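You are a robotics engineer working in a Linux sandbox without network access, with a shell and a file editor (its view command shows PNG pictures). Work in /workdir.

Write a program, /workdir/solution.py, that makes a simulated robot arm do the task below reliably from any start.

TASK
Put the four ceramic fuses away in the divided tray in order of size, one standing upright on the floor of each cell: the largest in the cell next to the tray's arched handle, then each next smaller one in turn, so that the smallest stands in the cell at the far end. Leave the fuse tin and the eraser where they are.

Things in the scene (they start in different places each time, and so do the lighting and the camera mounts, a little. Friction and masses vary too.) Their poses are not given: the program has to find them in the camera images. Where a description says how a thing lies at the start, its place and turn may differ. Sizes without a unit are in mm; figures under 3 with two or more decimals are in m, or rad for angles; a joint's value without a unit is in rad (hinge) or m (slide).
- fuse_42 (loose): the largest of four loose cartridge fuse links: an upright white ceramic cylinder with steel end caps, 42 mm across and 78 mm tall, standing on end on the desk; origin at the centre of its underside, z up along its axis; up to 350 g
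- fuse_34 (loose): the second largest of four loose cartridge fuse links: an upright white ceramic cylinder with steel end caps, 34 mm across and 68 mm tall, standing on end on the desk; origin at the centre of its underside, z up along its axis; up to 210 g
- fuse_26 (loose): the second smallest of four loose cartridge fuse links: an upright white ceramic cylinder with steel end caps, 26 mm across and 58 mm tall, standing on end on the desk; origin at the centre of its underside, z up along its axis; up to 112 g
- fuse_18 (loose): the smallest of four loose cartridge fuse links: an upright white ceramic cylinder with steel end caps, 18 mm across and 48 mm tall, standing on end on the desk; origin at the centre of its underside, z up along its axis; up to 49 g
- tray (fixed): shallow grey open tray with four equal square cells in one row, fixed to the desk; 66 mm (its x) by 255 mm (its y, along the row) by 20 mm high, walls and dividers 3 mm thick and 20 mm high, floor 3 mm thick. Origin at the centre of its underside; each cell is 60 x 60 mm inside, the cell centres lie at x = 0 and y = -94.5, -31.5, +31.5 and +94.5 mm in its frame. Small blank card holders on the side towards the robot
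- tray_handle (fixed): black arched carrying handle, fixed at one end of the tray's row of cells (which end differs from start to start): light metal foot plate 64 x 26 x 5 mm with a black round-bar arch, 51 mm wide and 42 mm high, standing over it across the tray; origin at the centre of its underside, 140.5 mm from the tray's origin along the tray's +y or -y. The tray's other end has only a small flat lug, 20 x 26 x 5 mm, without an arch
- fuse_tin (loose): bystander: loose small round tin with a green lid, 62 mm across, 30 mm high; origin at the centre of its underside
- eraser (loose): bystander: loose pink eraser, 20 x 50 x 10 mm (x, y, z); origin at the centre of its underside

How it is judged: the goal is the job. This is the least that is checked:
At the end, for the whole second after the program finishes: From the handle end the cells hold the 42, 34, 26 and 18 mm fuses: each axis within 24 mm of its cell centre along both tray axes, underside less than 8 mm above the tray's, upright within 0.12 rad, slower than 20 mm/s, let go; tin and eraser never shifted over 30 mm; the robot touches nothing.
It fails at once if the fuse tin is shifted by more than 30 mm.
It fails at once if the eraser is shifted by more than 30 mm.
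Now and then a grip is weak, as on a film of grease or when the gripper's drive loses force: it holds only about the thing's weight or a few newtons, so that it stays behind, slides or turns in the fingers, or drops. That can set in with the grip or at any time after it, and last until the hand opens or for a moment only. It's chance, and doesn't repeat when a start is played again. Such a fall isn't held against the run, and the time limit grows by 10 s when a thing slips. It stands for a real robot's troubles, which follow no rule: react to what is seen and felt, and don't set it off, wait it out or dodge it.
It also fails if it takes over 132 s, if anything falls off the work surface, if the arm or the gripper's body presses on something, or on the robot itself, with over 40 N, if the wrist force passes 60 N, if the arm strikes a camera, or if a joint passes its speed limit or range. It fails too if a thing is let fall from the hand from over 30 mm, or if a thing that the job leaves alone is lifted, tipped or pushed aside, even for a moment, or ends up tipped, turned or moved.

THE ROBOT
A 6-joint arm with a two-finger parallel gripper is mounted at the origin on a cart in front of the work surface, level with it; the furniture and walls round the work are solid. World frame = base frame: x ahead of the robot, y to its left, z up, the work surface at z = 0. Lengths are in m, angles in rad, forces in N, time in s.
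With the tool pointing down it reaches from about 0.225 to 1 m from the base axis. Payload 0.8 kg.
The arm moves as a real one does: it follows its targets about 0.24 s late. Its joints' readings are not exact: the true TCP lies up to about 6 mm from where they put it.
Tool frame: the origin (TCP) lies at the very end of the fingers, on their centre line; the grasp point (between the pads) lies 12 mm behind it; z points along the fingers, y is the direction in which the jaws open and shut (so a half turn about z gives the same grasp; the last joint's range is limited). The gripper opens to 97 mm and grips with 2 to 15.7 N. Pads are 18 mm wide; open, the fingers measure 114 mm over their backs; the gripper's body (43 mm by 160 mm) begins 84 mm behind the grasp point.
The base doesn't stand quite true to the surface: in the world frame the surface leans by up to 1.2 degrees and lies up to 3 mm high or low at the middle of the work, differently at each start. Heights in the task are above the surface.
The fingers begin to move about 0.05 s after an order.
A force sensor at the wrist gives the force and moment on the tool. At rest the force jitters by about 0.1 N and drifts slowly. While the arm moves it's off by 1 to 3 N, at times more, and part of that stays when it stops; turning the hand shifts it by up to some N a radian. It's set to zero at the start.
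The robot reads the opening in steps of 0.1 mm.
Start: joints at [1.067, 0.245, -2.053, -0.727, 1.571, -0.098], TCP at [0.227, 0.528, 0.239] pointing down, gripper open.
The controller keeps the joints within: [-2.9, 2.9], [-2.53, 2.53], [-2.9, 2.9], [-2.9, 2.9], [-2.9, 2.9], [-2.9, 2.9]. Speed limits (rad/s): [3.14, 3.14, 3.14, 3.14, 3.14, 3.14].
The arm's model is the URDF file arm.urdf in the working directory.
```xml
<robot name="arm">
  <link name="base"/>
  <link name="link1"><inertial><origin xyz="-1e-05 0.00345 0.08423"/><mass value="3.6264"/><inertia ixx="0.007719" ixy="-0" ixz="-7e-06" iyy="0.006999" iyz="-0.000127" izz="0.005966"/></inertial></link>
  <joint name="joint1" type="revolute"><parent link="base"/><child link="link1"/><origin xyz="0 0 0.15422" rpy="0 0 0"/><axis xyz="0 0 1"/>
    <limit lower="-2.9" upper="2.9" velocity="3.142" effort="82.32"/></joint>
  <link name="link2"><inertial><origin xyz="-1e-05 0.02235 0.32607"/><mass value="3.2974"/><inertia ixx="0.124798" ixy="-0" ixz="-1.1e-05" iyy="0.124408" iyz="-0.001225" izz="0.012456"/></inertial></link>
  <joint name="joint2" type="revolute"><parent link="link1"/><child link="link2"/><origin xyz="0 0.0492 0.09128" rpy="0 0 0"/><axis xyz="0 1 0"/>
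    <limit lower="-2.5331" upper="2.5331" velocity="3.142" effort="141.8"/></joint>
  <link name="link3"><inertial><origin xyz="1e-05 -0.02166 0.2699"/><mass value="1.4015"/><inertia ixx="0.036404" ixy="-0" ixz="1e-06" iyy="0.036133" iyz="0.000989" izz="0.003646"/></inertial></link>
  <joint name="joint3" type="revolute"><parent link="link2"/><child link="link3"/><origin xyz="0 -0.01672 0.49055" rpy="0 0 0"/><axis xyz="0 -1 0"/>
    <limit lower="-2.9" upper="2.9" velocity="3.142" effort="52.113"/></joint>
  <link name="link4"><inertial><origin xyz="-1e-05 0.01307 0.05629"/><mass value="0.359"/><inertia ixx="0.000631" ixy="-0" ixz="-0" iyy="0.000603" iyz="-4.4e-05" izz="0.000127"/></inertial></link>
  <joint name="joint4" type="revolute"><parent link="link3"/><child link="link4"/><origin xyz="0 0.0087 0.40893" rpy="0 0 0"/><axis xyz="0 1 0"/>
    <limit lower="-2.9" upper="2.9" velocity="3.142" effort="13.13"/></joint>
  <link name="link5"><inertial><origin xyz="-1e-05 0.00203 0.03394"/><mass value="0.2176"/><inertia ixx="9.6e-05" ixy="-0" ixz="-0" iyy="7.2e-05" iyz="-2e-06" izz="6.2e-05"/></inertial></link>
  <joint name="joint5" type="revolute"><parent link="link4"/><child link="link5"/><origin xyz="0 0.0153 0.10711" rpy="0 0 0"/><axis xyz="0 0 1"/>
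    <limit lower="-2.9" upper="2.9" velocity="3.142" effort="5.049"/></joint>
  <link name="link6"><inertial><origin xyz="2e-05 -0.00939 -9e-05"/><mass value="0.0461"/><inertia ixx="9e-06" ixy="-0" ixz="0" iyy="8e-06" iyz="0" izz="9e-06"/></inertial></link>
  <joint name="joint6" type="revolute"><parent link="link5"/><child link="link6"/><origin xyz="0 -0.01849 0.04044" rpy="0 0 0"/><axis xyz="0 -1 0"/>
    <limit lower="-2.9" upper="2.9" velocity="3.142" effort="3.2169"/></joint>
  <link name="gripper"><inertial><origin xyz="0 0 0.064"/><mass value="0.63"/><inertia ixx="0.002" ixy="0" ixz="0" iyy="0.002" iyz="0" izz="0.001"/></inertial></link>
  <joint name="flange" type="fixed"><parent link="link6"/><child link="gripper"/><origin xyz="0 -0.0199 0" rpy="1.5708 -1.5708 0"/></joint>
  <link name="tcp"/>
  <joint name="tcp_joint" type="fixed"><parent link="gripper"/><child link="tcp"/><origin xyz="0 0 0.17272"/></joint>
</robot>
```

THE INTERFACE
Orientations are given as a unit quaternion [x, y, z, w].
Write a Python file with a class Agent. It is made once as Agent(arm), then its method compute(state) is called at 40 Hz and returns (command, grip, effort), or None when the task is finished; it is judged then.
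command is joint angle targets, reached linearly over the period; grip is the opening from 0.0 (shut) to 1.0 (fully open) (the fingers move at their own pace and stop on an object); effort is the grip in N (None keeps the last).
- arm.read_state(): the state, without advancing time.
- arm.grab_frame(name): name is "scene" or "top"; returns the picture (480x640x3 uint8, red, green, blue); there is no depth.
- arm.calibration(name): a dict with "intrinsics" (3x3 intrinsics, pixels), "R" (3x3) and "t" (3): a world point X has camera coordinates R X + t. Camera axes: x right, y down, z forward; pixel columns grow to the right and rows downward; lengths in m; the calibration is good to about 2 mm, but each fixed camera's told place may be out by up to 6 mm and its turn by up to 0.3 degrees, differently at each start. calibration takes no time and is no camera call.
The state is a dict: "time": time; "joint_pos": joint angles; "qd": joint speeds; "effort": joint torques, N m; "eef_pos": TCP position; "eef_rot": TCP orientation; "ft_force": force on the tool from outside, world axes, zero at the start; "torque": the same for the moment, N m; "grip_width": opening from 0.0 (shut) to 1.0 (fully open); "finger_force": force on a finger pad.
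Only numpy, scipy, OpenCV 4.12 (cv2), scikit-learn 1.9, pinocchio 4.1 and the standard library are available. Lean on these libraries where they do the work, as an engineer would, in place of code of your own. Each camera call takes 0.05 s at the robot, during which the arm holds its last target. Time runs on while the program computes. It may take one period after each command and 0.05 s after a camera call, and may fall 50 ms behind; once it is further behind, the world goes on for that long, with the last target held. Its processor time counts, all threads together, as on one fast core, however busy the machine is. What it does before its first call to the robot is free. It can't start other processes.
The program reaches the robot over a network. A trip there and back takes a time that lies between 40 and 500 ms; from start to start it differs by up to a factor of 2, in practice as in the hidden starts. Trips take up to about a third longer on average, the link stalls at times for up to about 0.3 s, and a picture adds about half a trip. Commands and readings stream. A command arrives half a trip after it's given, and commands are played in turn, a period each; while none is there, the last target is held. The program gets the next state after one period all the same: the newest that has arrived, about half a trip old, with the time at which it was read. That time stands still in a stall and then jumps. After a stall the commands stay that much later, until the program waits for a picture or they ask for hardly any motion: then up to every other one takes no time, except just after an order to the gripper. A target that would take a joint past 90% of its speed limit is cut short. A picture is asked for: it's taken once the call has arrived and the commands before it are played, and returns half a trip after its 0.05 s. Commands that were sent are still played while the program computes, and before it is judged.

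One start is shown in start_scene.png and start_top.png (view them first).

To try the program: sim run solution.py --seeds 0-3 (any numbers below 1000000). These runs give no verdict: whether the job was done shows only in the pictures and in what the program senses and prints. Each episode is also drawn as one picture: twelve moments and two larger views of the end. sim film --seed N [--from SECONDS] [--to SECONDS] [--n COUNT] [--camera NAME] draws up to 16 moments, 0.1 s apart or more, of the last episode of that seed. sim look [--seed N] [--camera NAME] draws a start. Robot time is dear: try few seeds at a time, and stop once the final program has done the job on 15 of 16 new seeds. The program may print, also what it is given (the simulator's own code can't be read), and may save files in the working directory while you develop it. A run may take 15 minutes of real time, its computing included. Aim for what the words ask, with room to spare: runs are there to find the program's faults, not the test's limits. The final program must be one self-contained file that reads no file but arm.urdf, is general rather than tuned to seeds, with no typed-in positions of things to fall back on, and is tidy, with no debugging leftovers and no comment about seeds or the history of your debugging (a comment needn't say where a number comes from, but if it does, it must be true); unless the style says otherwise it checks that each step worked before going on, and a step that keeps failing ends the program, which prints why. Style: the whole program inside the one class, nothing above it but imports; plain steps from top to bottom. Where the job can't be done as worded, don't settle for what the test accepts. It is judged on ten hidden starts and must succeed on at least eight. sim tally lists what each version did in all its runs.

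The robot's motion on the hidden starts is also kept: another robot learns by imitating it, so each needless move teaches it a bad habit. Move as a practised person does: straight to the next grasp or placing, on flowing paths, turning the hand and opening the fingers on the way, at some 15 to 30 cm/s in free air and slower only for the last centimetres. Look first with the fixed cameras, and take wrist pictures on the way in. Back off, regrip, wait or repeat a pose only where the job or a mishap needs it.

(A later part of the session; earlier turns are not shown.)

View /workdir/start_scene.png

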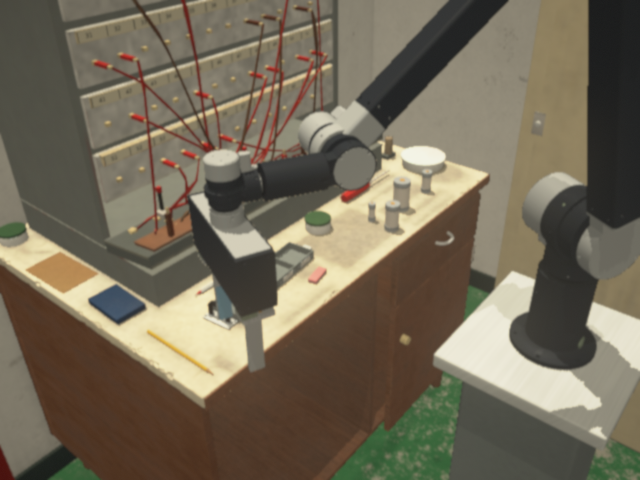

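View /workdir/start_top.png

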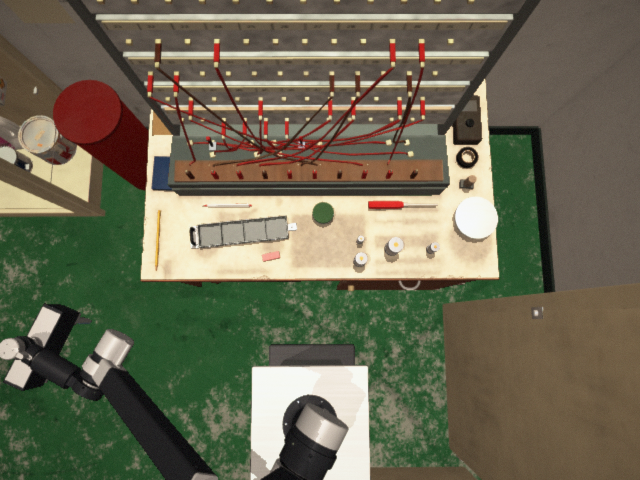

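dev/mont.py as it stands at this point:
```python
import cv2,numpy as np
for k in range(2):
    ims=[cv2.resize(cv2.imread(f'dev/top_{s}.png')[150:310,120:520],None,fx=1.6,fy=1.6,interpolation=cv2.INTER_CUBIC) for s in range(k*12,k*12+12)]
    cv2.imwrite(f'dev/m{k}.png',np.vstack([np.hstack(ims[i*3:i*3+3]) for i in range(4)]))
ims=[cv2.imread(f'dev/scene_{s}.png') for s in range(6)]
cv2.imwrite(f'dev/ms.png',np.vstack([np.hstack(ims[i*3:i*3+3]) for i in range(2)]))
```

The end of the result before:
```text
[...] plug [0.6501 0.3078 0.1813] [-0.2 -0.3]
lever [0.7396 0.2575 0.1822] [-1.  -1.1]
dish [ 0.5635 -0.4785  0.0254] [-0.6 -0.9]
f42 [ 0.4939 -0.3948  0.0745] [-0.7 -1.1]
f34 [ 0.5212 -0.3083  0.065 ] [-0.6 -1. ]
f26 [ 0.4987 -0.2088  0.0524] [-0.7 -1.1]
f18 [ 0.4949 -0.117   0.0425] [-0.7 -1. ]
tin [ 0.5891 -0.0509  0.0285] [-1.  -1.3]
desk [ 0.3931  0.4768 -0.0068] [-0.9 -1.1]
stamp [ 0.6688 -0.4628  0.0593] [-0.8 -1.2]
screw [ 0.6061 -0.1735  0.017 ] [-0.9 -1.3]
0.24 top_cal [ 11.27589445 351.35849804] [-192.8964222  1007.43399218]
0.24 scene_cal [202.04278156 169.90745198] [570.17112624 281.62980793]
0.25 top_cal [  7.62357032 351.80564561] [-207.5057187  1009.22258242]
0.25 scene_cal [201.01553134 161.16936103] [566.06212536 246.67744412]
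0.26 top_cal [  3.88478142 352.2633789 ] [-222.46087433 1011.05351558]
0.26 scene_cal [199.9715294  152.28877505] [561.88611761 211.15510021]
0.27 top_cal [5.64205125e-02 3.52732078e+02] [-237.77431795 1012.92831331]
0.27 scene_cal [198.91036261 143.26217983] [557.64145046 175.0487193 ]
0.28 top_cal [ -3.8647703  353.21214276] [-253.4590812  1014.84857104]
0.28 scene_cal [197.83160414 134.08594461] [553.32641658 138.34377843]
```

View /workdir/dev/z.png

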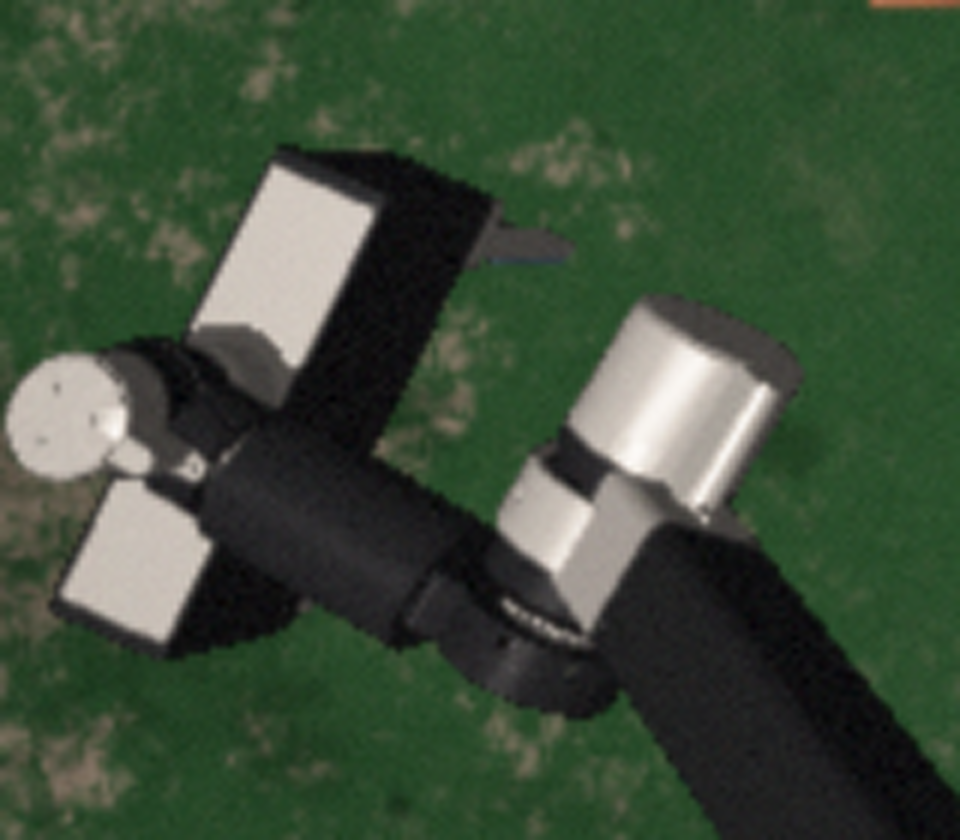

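```bash
cd /workdir; cat > dev/vis.py <<'E'
import cv2
import numpy as np
from scipy import ndimage, optimize


class Agent:
    FUSES = ((0.042, 0.078), (0.034, 0.068), (0.026, 0.058), (0.018, 0.048))
    PLAN_ORIGIN, PLAN_STEP, PLAN_SHAPE = np.array([0.25, -0.6]), 0.0025, (200, 480)

    def setcam(self, cal):
        self.camera = cal["intrinsics"] @ np.c_[cal["R"], cal["t"]]

    def pixel(self, points):
        p = np.asarray(points) @ self.camera[:, :3].T + self.camera[:, 3]
        return p[..., :2] / p[..., 2:]

    def plane(self, z):
        """Homography from (x, y) at height z to pixels."""
        return np.c_[self.camera[:, :2], self.camera[:, 2] * z + self.camera[:, 3]]

    def locate(self, pixel, z):
        p = np.linalg.solve(self.plane(z), [*pixel, 1.0])
        return p[:2] / p[2]

    def sample(self, image, points):
        """Image values at an array of world points."""
        uv = self.pixel(points).astype(np.float32)
        values = cv2.remap(image, uv.reshape(-1, uv.shape[-2], 2), None, cv2.INTER_LINEAR, borderMode=cv2.BORDER_REPLICATE)
        return values.reshape(uv.shape[:-1] + image.shape[2:])

    def plan(self, image, z):
        """The picture as a map of the plane at height z: rows along x, columns along y."""
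        (x, y), step = self.PLAN_ORIGIN, self.PLAN_STEP
        warp = self.plane(z) @ [[0, step, x], [step, 0, y], [0, 0, 1]]
        return cv2.warpPerspective(image, warp, self.PLAN_SHAPE[::-1], flags=cv2.INTER_LINEAR | cv2.WARP_INVERSE_MAP)

    def plan_xy(self, cell):
        return self.PLAN_ORIGIN + self.PLAN_STEP * np.asarray(cell)

    @staticmethod
    def largest(mask):
        labels, count = ndimage.label(mask)
        return labels == 1 + np.argmax(np.bincount(labels.ravel(), minlength=2)[1:])

    @staticmethod
    def circles(centre, z, radii, count=32):
        turn = np.linspace(0, 2 * np.pi, count, endpoint=False)
        spokes = np.c_[np.cos(turn), np.sin(turn), np.zeros(count)]
        return np.r_[centre, z] + np.asarray(radii)[:, None, None] * spokes

    def find_desk(self, image):
        red = self.plan(image, 0.0)[..., 0]
        threshold, _ = cv2.threshold(red.astype(np.uint8), 0, 255, cv2.THRESH_OTSU)
        bright = self.largest(ndimage.binary_opening(red > threshold, iterations=2))
        columns = np.flatnonzero(bright.sum(0) > 30)
        front = np.median(bright[:, columns].argmax(0))
        back = len(bright) - 1 - np.percentile(bright[::-1, columns].argmax(0), 60)
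        self.desk = np.array([self.plan_xy((front, columns[0])), self.plan_xy((back, columns[-1]))])
        self.on_desk = np.zeros(self.PLAN_SHAPE, bool)
        self.on_desk[int(front) + 3:int(back) - 2, columns[0] + 3:columns[-1] - 2] = True

    def tray_points(self, pose, local):
        c, s = np.cos(pose[2]), np.sin(pose[2])
        return np.asarray(local) @ np.array([[c, s, 0], [-s, c, 0], [0, 0, 1]]) + [pose[0], pose[1], 0]

    def find_tray(self, image):
        shade = np.log(image[..., 0] + 10)
        plan = self.plan(shade, 0.01)
        dark = np.clip(np.median(plan[self.on_desk]) - plan - 0.1, 0, 0.3) * self.on_desk
        dark = cv2.resize(dark.astype(np.float32), None, fx=0.5, fy=0.5, interpolation=cv2.INTER_AREA)
        x, y = np.mgrid[-30:31, -30:31] * 2 * self.PLAN_STEP
        best = (-np.inf, None)
        for yaw in np.radians(np.arange(-90, 90, 4)):
            out = np.maximum(abs(x * np.cos(yaw) + y * np.sin(yaw)) - 0.035, abs(y * np.cos(yaw) - x * np.sin(yaw)) - 0.130)
            inner, outer = (out <= 0) & (out > -0.012), (out > 0) & (out < 0.012)
            score = cv2.filter2D(dark, -1, inner / inner.sum() - outer / outer.sum(), borderType=cv2.BORDER_CONSTANT)
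            if score.max() > best[0]:
                best = (score.max(), np.r_[self.plan_xy(2 * np.array(np.unravel_index(score.argmax(), score.shape)) + 0.5), yaw])
        along, across = np.linspace(-0.12, 0.12, 60), np.linspace(-0.028, 0.028, 30)
        def outline(grow):
            return np.array([(side * (0.034 + grow), v, 0.01) for side in (-1, 1) for v in along]
                            + [(u, side * (0.1285 + grow), 0.01) for side in (-1, 1) for u in across])
        rings = np.array([outline(-0.0025), outline(0.0025)])
        def misfit(pose):
            inside, outside = self.sample(shade, self.tray_points(pose, rings))
            return -np.mean(outside - inside)
        starts = [best[1] + (dx, dy, 0) for dx in (-0.004, 0, 0.004) for dy in np.arange(-0.024, 0.025, 0.003)]
        start = min(starts, key=misfit)
        fit = optimize.minimize(misfit, start, method="Nelder-Mead", options=dict(
            initial_simplex=start + np.r_[np.zeros((1, 3)), np.diag([0.003, 0.003, 0.03])], xatol=2e-4, fatol=1e-3))
        bar = lambda end: [(u, end * 0.1405, 0.04) for u in np.linspace(-0.015, 0.015, 9)]
        ends = [self.sample(shade, self.tray_points(fit.x, bar(end))).mean() for end in (1, -1)]
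        self.tray = fit.x + (0, 0, np.pi * (ends[1] < ends[0]))
        return best[0], -fit.fun, abs(ends[0] - ends[1])

    def disc_score(self, image, centre, z, radius):
        """How much an evenly coloured disc stands out from what lies round it."""
        middle, inside, outside = self.sample(image, self.circles(centre, z, [0.66 * radius, radius - 0.002, radius + 0.0025]))
        colour = np.median(middle, axis=0)
        spread = lambda ring: np.minimum(np.linalg.norm((ring - colour) @ self.CONTRAST, axis=1), 50).mean()
        return spread(outside) - 0.5 * spread(inside) - 0.5 * spread(middle)

    CONTRAST = np.array([[1 / 3, 0.75], [1 / 3, 0.75], [1 / 3, -1.5]], np.float32)

    def find_standing(self, image):
        yellow = (image[..., 0] + image[..., 1]) / 2 - image[..., 2]
        dots = cv2.GaussianBlur(yellow, None, 0.8) - cv2.GaussianBlur(yellow, None, 2.5)
        rows, columns = np.nonzero((dots == cv2.dilate(dots, np.ones((7, 7)))) & (dots > 6) & (image[..., 0] > 130))
        spots = []
        for row, column in zip(rows, columns):
            xy = self.locate((column, row), 0.06)
            if (xy > self.desk[0]).all() and (xy < self.desk[1]).all():
                patch = yellow[row - 3:row + 4, column - 3:column + 4]
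                floor = np.percentile(patch, 20)
                weight = np.maximum(patch - floor - 0.3 * (patch[3, 3] - floor), 0)
                weight *= np.hypot(*np.mgrid[-3:4, -3:4]) < (2.1 if dots[row,column]<25 else 3.2)
                spots.append(np.array(ndimage.center_of_mass(weight))[::-1] + (column - 3, row - 3))
        scores = np.array([[self.disc_score(image, self.locate(spot, h), h, d / 2) for spot in spots] for d, h in self.FUSES])
        return spots, scores
E
cat > dev/t1.py <<'E'
import sys,pickle,time; sys.path.insert(0,'dev')
from vis import *
cal=pickle.load(open('dev/probe_1.pkl','rb'))['top_cal']
a=Agent(); a.setcam(cal); out=[]
for s in range(80):
    bgr=cv2.imread(f'dev/top_{s}.png'); im=bgr[...,::-1].astype(np.float32)
    t=time.process_time(); a.find_desk(im); r=a.find_tray(im); t1=time.process_time(); sp,sc=a.find_standing(im); t2=time.process_time()
    i,j=optimize.linear_sum_assignment(-sc)
    rest=np.delete(sc,j,1); sub=sc[:,j]
    print(s,a.desk.round(2).ravel(),np.round(r,2),len(sp),sc[i,j].round(),'rest',rest.max().round() if rest.size else '', 'margin',(np.diag(sub)-(sub-99*np.eye(4)).max(0)).round(),round(t1-t,2),round(t2-t1,2))
    big=cv2.resize(bgr,None,fx=3,fy=3,interpolation=cv2.INTER_CUBIC); px=lambda p:np.int32(((a.pixel(p)+.5)*3-.5)*8)
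    for y in (-.0945,-.0315,.0315,.0945): cv2.polylines(big,[px(a.tray_points(a.tray,[(-.0315,y-.0315,.02),(.0315,y-.0315,.02),(.0315,y+.0315,.02),(-.0315,y+.0315,.02)]))],True,(0,0,255) if y>.09 else (0,255,0),1,cv2.LINE_AA,3)
    for k in range(4):
        d,h=a.FUSES[k]; cv2.polylines(big,[px(a.circles(a.locate(sp[j[k]],h),h,[d/2])[0])],True,(255,0,0),1,cv2.LINE_AA,3)
    out.append(big[190*3:285*3,165*3:485*3])
for k in range(5): cv2.imwrite(f'dev/m{k}.png',np.vstack([np.hstack(out[k*16+i*2:k*16+i*2+2]) for i in range(8)]))
E
python dev/t1.py
```

```text
0 [ 0.39 -0.54  0.64  0.48] [0.16 0.45 1.66] 115 [36. 39. 37. 35.] rest 22.0 margin [ 7. 12. 24. 33.] 0.19 0.38
1 [ 0.42 -0.52  0.66  0.51] [0.22 0.64 0.05] 133 [38. 36. 35. 29.] rest 18.0 margin [ 8. 11. 19. 28.] 0.18 0.42
2 [ 0.41 -0.52  0.65  0.49] [0.18 0.44 0.18] 126 [33. 33. 35. 29.] rest 24.0 margin [ 2.  6. 19. 20.] 0.18 0.39
3 [ 0.41 -0.53  0.65  0.48] [0.17 0.49 0.07] 120 [36. 33. 37. 38.] rest 25.0 margin [ 8. 12. 23. 35.] 0.18 0.37
4 [ 0.38 -0.52  0.62  0.51] [0.1  0.4  0.01] 161 [43. 35. 29. 22.] rest 19.0 margin [18.  6. 22. 24.] 0.18 0.47
5 [ 0.4  -0.51  0.64  0.49] [0.17 0.48 1.17] 162 [33. 30. 35. 41.] rest 20.0 margin [ 6.  1. 19. 33.] 0.18 0.48
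6 [ 0.42 -0.52  0.66  0.49] [0.16 0.39 0.16] 101 [35. 36. 25. 34.] rest 16.0 margin [ 6. 11. 14. 32.] 0.18 0.31
7 [ 0.41 -0.5   0.66  0.53] [0.18 0.52 0.32] 118 [30. 32. 37. 30.] rest 15.0 margin [ 3.  4. 23. 27.] 0.18 0.35
8 [ 0.4  -0.51  0.64  0.5 ] [0.16 0.49 1.41] 160 [37. 38. 37. 30.] rest 14.0 margin [13. 15. 21. 28.] 0.17 0.47
9 [ 0.4  -0.53  0.64  0.47] [0.17 0.52 0.25] 128 [30. 30. 36. 21.] rest 16.0 margin [ 2.  8. 24. 20.] 0.18 0.38
10 [ 0.41 -0.49  0.64  0.51] [0.17 0.38 0.05] 117 [37. 34. 36. 27.] rest 16.0 margin [ 9.  4. 22. 23.] 0.17 0.36
11 [ 0.38 -0.53  0.62  0.49] [0.18 0.44 1.43] 96 [36. 40. 35. 41.] rest 28.0 margin [ 5. 13. 19. 26.] 0.17 0.3
12 [ 0.4  -0.51  0.64  0.49] [0.14 0.41 1.44] 129 [39. 36. 34. 39.] rest 20.0 margin [12.  7. 21. 36.] 0.17 0.38
13 [ 0.42 -0.54  0.66  0.49] [0.17 0.36 0.07] 100 [39. 38. 41. 23.] rest 19.0 margin [15.  7. 22. 21.] 0.17 0.31
14 [ 0.38 -0.53  0.63  0.5 ] [0.2  0.46 0.36] 133 [38. 38. 34. 34.] rest 16.0 margin [13.  6. 20. 25.] 0.17 0.4
15 [ 0.4  -0.53  0.64  0.49] [0.16 0.42 1.  ] 114 [35. 41. 35. 34.] rest 19.0 margin [10. 20. 26. 35.] 0.17 0.34
16 [ 0.41 -0.52  0.65  0.48] [0.16 0.49 0.01] 122 [34. 40. 30. 18.] rest 15.0 margin [ 7. 17. 23. 14.] 0.17 0.36
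17 [ 0.42 -0.53  0.66  0.5 ] [0.18 0.41 0.24] 126 [36. 39. 35. 32.] rest 21.0 margin [ 6. 15. 20. 22.] 0.17 0.37
18 [ 0.4  -0.53  0.64  0.47] [0.21 0.48 0.4 ] 116 [36. 37. 38. 33.] rest 25.0 margin [10. 13. 24. 32.] 0.17 0.35
19 [ 0.4  -0.51  0.64  0.49] [0.2  0.39 0.39] 115 [33. 31. 30. 27.] rest 20.0 margin [ 5.  7. 17. 28.] 0.17 0.34
20 [ 0.4  -0.5   0.64  0.51] [0.23 0.5  0.56] 107 [35. 35. 32. 25.] rest 20.0 margin [ 2. 11. 20. 18.] 0.17 0.32
21 [ 0.39 -0.5   0.63  0.5 ] [0.19 0.44 0.84] 123 [30. 32. 32. 30.] rest 18.0 margin [ 1.  9. 19. 26.] 0.17 0.37
22 [ 0.38 -0.52  0.62  0.48] [0.12 0.38 0.2 ] 156 [31. 37. 28. 35.] rest 25.0 margin [ 4.  8. 16. 35.] 0.17 0.45
23 [ 0.41 -0.5   0.65  0.51] [0.21 0.56 0.13] 124 [36. 38. 37. 35.] rest 29.0 margin [ 3. 15. 20. 22.] 0.17 0.37
24 [ 0.41 -0.54  0.66  0.48] [0.15 0.54 1.02] 153 [43. 42. 43. 36.] rest 19.0 margin [14. 18. 28. 35.] 0.18 0.44
25 [ 0.42 -0.5   0.65  0.5 ] [0.18 0.3  0.07] 98 [35. 35. 41. 25.] rest 15.0 margin [ 4. 13. 23. 27.] 0.17 0.3
26 [ 0.4  -0.51  0.64  0.49] [0.19 0.41 0.29] 112 [33. 34. 33. 38.] rest 18.0 margin [ 6. 13. 24. 33.] 0.17 0.33
27 [ 0.42 -0.5   0.66  0.5 ] [0.19 0.57 0.08] 113 [37. 34. 39. 31.] rest 20.0 margin [10. 10. 24. 27.] 0.17 0.34
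28 [ 0.4  -0.5   0.64  0.52] [0.23 0.55 0.01] 122 [35. 38. 43. 34.] rest 18.0 margin [ 7. 18. 22. 31.] 0.17 0.36
29 [ 0.38 -0.52  0.62  0.48] [0.2  0.52 0.01] 125 [38. 38. 40. 41.] rest 18.0 margin [11. 11. 23. 35.] 0.17 0.38
30 [ 0.42 -0.52  0.66  0.48] [0.22 0.5  0.28] 90 [32. 37. 33. 34.] rest 17.0 margin [ 3. 14. 19. 30.] 0.17 0.28
31 [ 0.41 -0.5   0.65  0.5 ] [0.17 0.6  0.02] 118 [39. 37. 38. 37.] rest 18.0 margin [13.  9. 22. 29.] 0.17 0.36
32 [ 0.4  -0.5   0.64  0.5 ] [0.16 0.49 1.64] 134 [30. 40. 23. 28.] rest 23.0 margin [ 6. 14. 13. 25.] 0.17 0.39
33 [ 0.38 -0.53  0.62  0.47] [0.15 0.43 0.01] 119 [35. 35. 24. 26.] rest 19.0 margin [ 8.  9. 15. 17.] 0.17 0.36
34 [ 0.42 -0.52  0.66  0.5 ] [0.15 0.42 1.02] 139 [35. 39. 39. 41.] rest 15.0 margin [ 7. 13. 24. 37.] 0.17 0.41
35 [ 0.4  -0.52  0.64  0.5 ] [0.18 0.4  0.98] 105 [30. 33. 32. 34.] rest 20.0 margin [ 1.  8. 19. 17.] 0.17 0.32
36 [ 0.39 -0.53  0.63  0.47] [0.17 0.45 1.15] 128 [34. 38. 39. 40.] rest 18.0 margin [ 5. 10. 31. 32.] 0.17 0.38
37 [ 0.39 -0.52  0.63  0.48] [0.12 0.51 1.58] 111 [37. 30. 35. 31.] rest 17.0 margin [ 9.  4. 22. 30.] 0.17 0.33
38 [ 0.39 -0.53  0.63  0.48] [0.17 0.45 0.2 ] 97 [35. 31. 39. 36.] rest 17.0 margin [ 8.  5. 24. 30.] 0.17 0.3
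39 [ 0.42 -0.53  0.66  0.48] [0.17 0.41 1.43] 130 [35. 39. 41. 37.] rest 23.0 margin [ 6. 16. 27. 31.] 0.17 0.39
40 [ 0.4  -0.55  0.64  0.48] [0.21 0.54 1.24] 116 [34. 36. 33. 33.] rest 18.0 margin [ 4.  3. 19. 28.] 0.17 0.35
41 [ 0.38 -0.52  0.62  0.49] [0.2  0.53 1.37] 104 [31. 36. 36. 39.] rest 16.0 margin [-1. 14. 22. 35.] 0.17 0.32
42 [ 0.38 -0.52  0.63  0.5 ] [0.17 0.42 0.1 ] 125 [35. 33. 41. 34.] rest 14.0 margin [ 5.  7. 23. 33.] 0.17 0.37
43 [ 0.41 -0.52  0.65  0.49] [0.15 0.46 0.02] 145 [27. 26. 28. 23.] rest 18.0 margin [-2.  1. 17. 24.] 0.17 0.43
44 [ 0.4  -0.53  0.64  0.48] [0.19 0.46 0.12] 107 [30. 33. 31. 32.] rest 18.0 margin [-3.  9. 20. 25.] 0.18 0.33
45 [ 0.39 -0.52  0.63  0.5 ] [0.16 0.57 1.68] 126 [36. 34. 36. 29.] rest 17.0 margin [ 7.  7. 21. 26.] 0.17 0.38
46 [ 0.41 -0.54  0.66  0.48] [0.2  0.55 0.06] 152 [36. 40. 41. 22.] rest 16.0 margin [ 8. 13. 26. 20.] 0.18 0.45
47 [ 0.41 -0.54  0.65  0.48] [0.2  0.51 0.09] 119 [40. 34. 39. 38.] rest 26.0 margin [15.  7. 24. 30.] 0.18 0.36
48 [ 0.39 -0.52  0.62  0.48] [0.2  0.49 0.29] 135 [36. 31. 33. 27.] rest 14.0 margin [ 5.  8. 21. 24.] 0.18 0.41
49 [ 0.4  -0.53  0.64  0.48] [0.22 0.62 1.32] 96 [30. 34. 35. 28.] rest 20.0 margin [-0. 12. 16. 19.] 0.18 0.29
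50 [ 0.4  -0.52  0.64  0.48] [0.21 0.55 1.46] 107 [34. 37. 34. 33.] rest 27.0 margin [ 4. 14. 20. 21.] 0.17 0.33
51 [ 0.41 -0.5   0.66  0.52] [0.2 0.4 1.6] 149 [34. 32. 33. 28.] rest 18.0 margin [ 4.  2. 22. 24.] 0.17 0.44
52 [ 0.4  -0.51  0.64  0.5 ] [0.21 0.41 0.01] 119 [40. 41. 42. 37.] rest 20.0 margin [10. 15. 24. 24.] 0.17 0.36
53 [ 0.4  -0.54  0.65  0.47] [0.21 0.55 0.33] 129 [35. 38. 41. 36.] rest 18.0 margin [ 6. 13. 27. 30.] 0.14 0.29
54 [ 0.4  -0.51  0.64  0.49] [0.18 0.44 0.92] 110 [32. 28. 36. 19.] rest 17.0 margin [ 4.  5. 24. 20.] 0.14 0.25
55 [ 0.4  -0.5   0.64  0.52] [0.23 0.65 1.8 ] 134 [37. 35. 32. 34.] rest 14.0 margin [ 9. 11. 23. 30.] 0.14 0.3
56 [ 0.4  -0.5   0.64  0.5 ] [0.2  0.53 0.04] 112 [31. 33. 33. 29.] rest 18.0 margin [ 3.  7. 21. 27.] 0.14 0.26
57 [ 0.38 -0.54  0.62  0.47] [0.2  0.52 1.6 ] 97 [39. 38. 39. 34.] rest 22.0 margin [13. 10. 24. 31.] 0.14 0.22
58 [ 0.41 -0.49  0.65  0.52] [0.19 0.4  0.99] 97 [38. 38. 35. 32.] rest 18.0 margin [ 6. 12. 23. 28.] 0.14 0.22
59 [ 0.39 -0.5   0.63  0.51] [0.16 0.5  1.53] 121 [33. 39. 39. 25.] rest 24.0 margin [10. 14. 29. 15.] 0.14 0.27
60 [ 0.41 -0.54  0.65  0.48] [0.2  0.45 1.23] 112 [41. 40. 41. 36.] rest 19.0 margin [13. 12. 23. 23.] 0.14 0.26
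61 [ 0.41 -0.54  0.66  0.48] [0.21 0.6  1.66] 117 [32. 36. 34. 41.] rest 20.0 margin [ 7. 10. 17. 35.] 0.15 0.27
62 [ 0.39 -0.52  0.63  0.49] [0.15 0.45 1.79] 138 [40. 41. 44. 38.] rest 23.0 margin [12. 15. 28. 22.] 0.14 0.31
63 [ 0.4  -0.53  0.63  0.47] [0.19 0.45 0.08] 105 [36. 31. 35. 28.] rest 19.0 margin [ 8.  6. 20. 25.] 0.14 0.24
64 [ 0.38 -0.54  0.62  0.47] [0.14 0.51 1.37] 135 [29. 41. 27. 43.] rest 21.0 margin [ 2. 16. 16. 37.] 0.14 0.31
65 [ 0.4  -0.51  0.64  0.5 ] [0.19 0.44 0.83] 109 [36. 39. 33. 28.] rest 22.0 margin [ 9. 13. 20. 24.] 0.15 0.26
66 [ 0.4  -0.52  0.64  0.48] [0.21 0.47 1.63] 122 [33. 31. 37. 33.] rest 18.0 margin [ 2.  5. 19. 28.] 0.15 0.28
67 [ 0.4  -0.54  0.64  0.46] [0.2  0.49 0.54] 110 [36. 35. 39. 36.] rest 18.0 margin [ 4. 11. 23. 30.] 0.14 0.26
68 [ 0.38 -0.51  0.62  0.5 ] [0.18 0.35 0.03] 104 [39. 38. 36. 42.] rest 21.0 margin [10. 16. 22. 33.] 0.15 0.25
69 [ 0.4  -0.5   0.63  0.5 ] [0.21 0.44 0.05] 111 [38. 38. 41. 32.] rest 18.0 margin [10. 14. 26. 22.] 0.15 0.26
70 [ 0.4  -0.49  0.64  0.52] [0.19 0.43 1.04] 82 [37. 32. 33. 31.] rest 22.0 margin [ 6. 11. 22. 18.] 0.14 0.2
71 [ 0.42 -0.52  0.66  0.48] [0.18 0.45 1.01] 96 [35. 41. 32. 27.] rest 14.0 margin [ 1. 20. 23. 26.] 0.14 0.24
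72 [ 0.4  -0.5   0.64  0.51] [0.2  0.4  0.12] 101 [29. 31. 28. 21.] rest 18.0 margin [-0.  6. 13. 15.] 0.14 0.23
73 [ 0.4  -0.49  0.63  0.51] [0.22 0.62 1.68] 105 [37. 30. 31. 43.] rest 17.0 margin [ 9.  4. 24. 40.] 0.15 0.25
74 [ 0.4  -0.53  0.64  0.49] [0.22 0.47 0.54] 114 [39. 37. 36. 33.] rest 20.0 margin [ 8. 13. 22. 30.] 0.15 0.28
75 [ 0.39 -0.5   0.62  0.5 ] [0.15 0.59 1.42] 112 [37. 32. 38. 25.] rest 17.0 margin [ 9.  5. 23. 26.] 0.15 0.28
76 [ 0.42 -0.53  0.66  0.49] [0.18 0.59 1.92] 92 [39. 34. 37. 34.] rest 14.0 margin [ 8.  5. 25. 24.] 0.15 0.23
77 [ 0.42 -0.51  0.66  0.49] [0.21 0.37 0.76] 111 [34. 39. 34. 28.] rest 19.0 margin [ 5. 14. 21. 27.] 0.16 0.28
78 [ 0.39 -0.52  0.63  0.5 ] [0.22 0.58 1.6 ] 83 [36. 39. 34. 41.] rest 23.0 margin [12. 13. 22. 34.] 0.15 0.21
79 [ 0.38 -0.51  0.62  0.51] [0.21 0.45 0.83] 112 [33. 35. 37. 27.] rest 23.0 margin [ 2. 14. 23. 16.] 0.16 0.28
```

View /workdir/dev/m0.png

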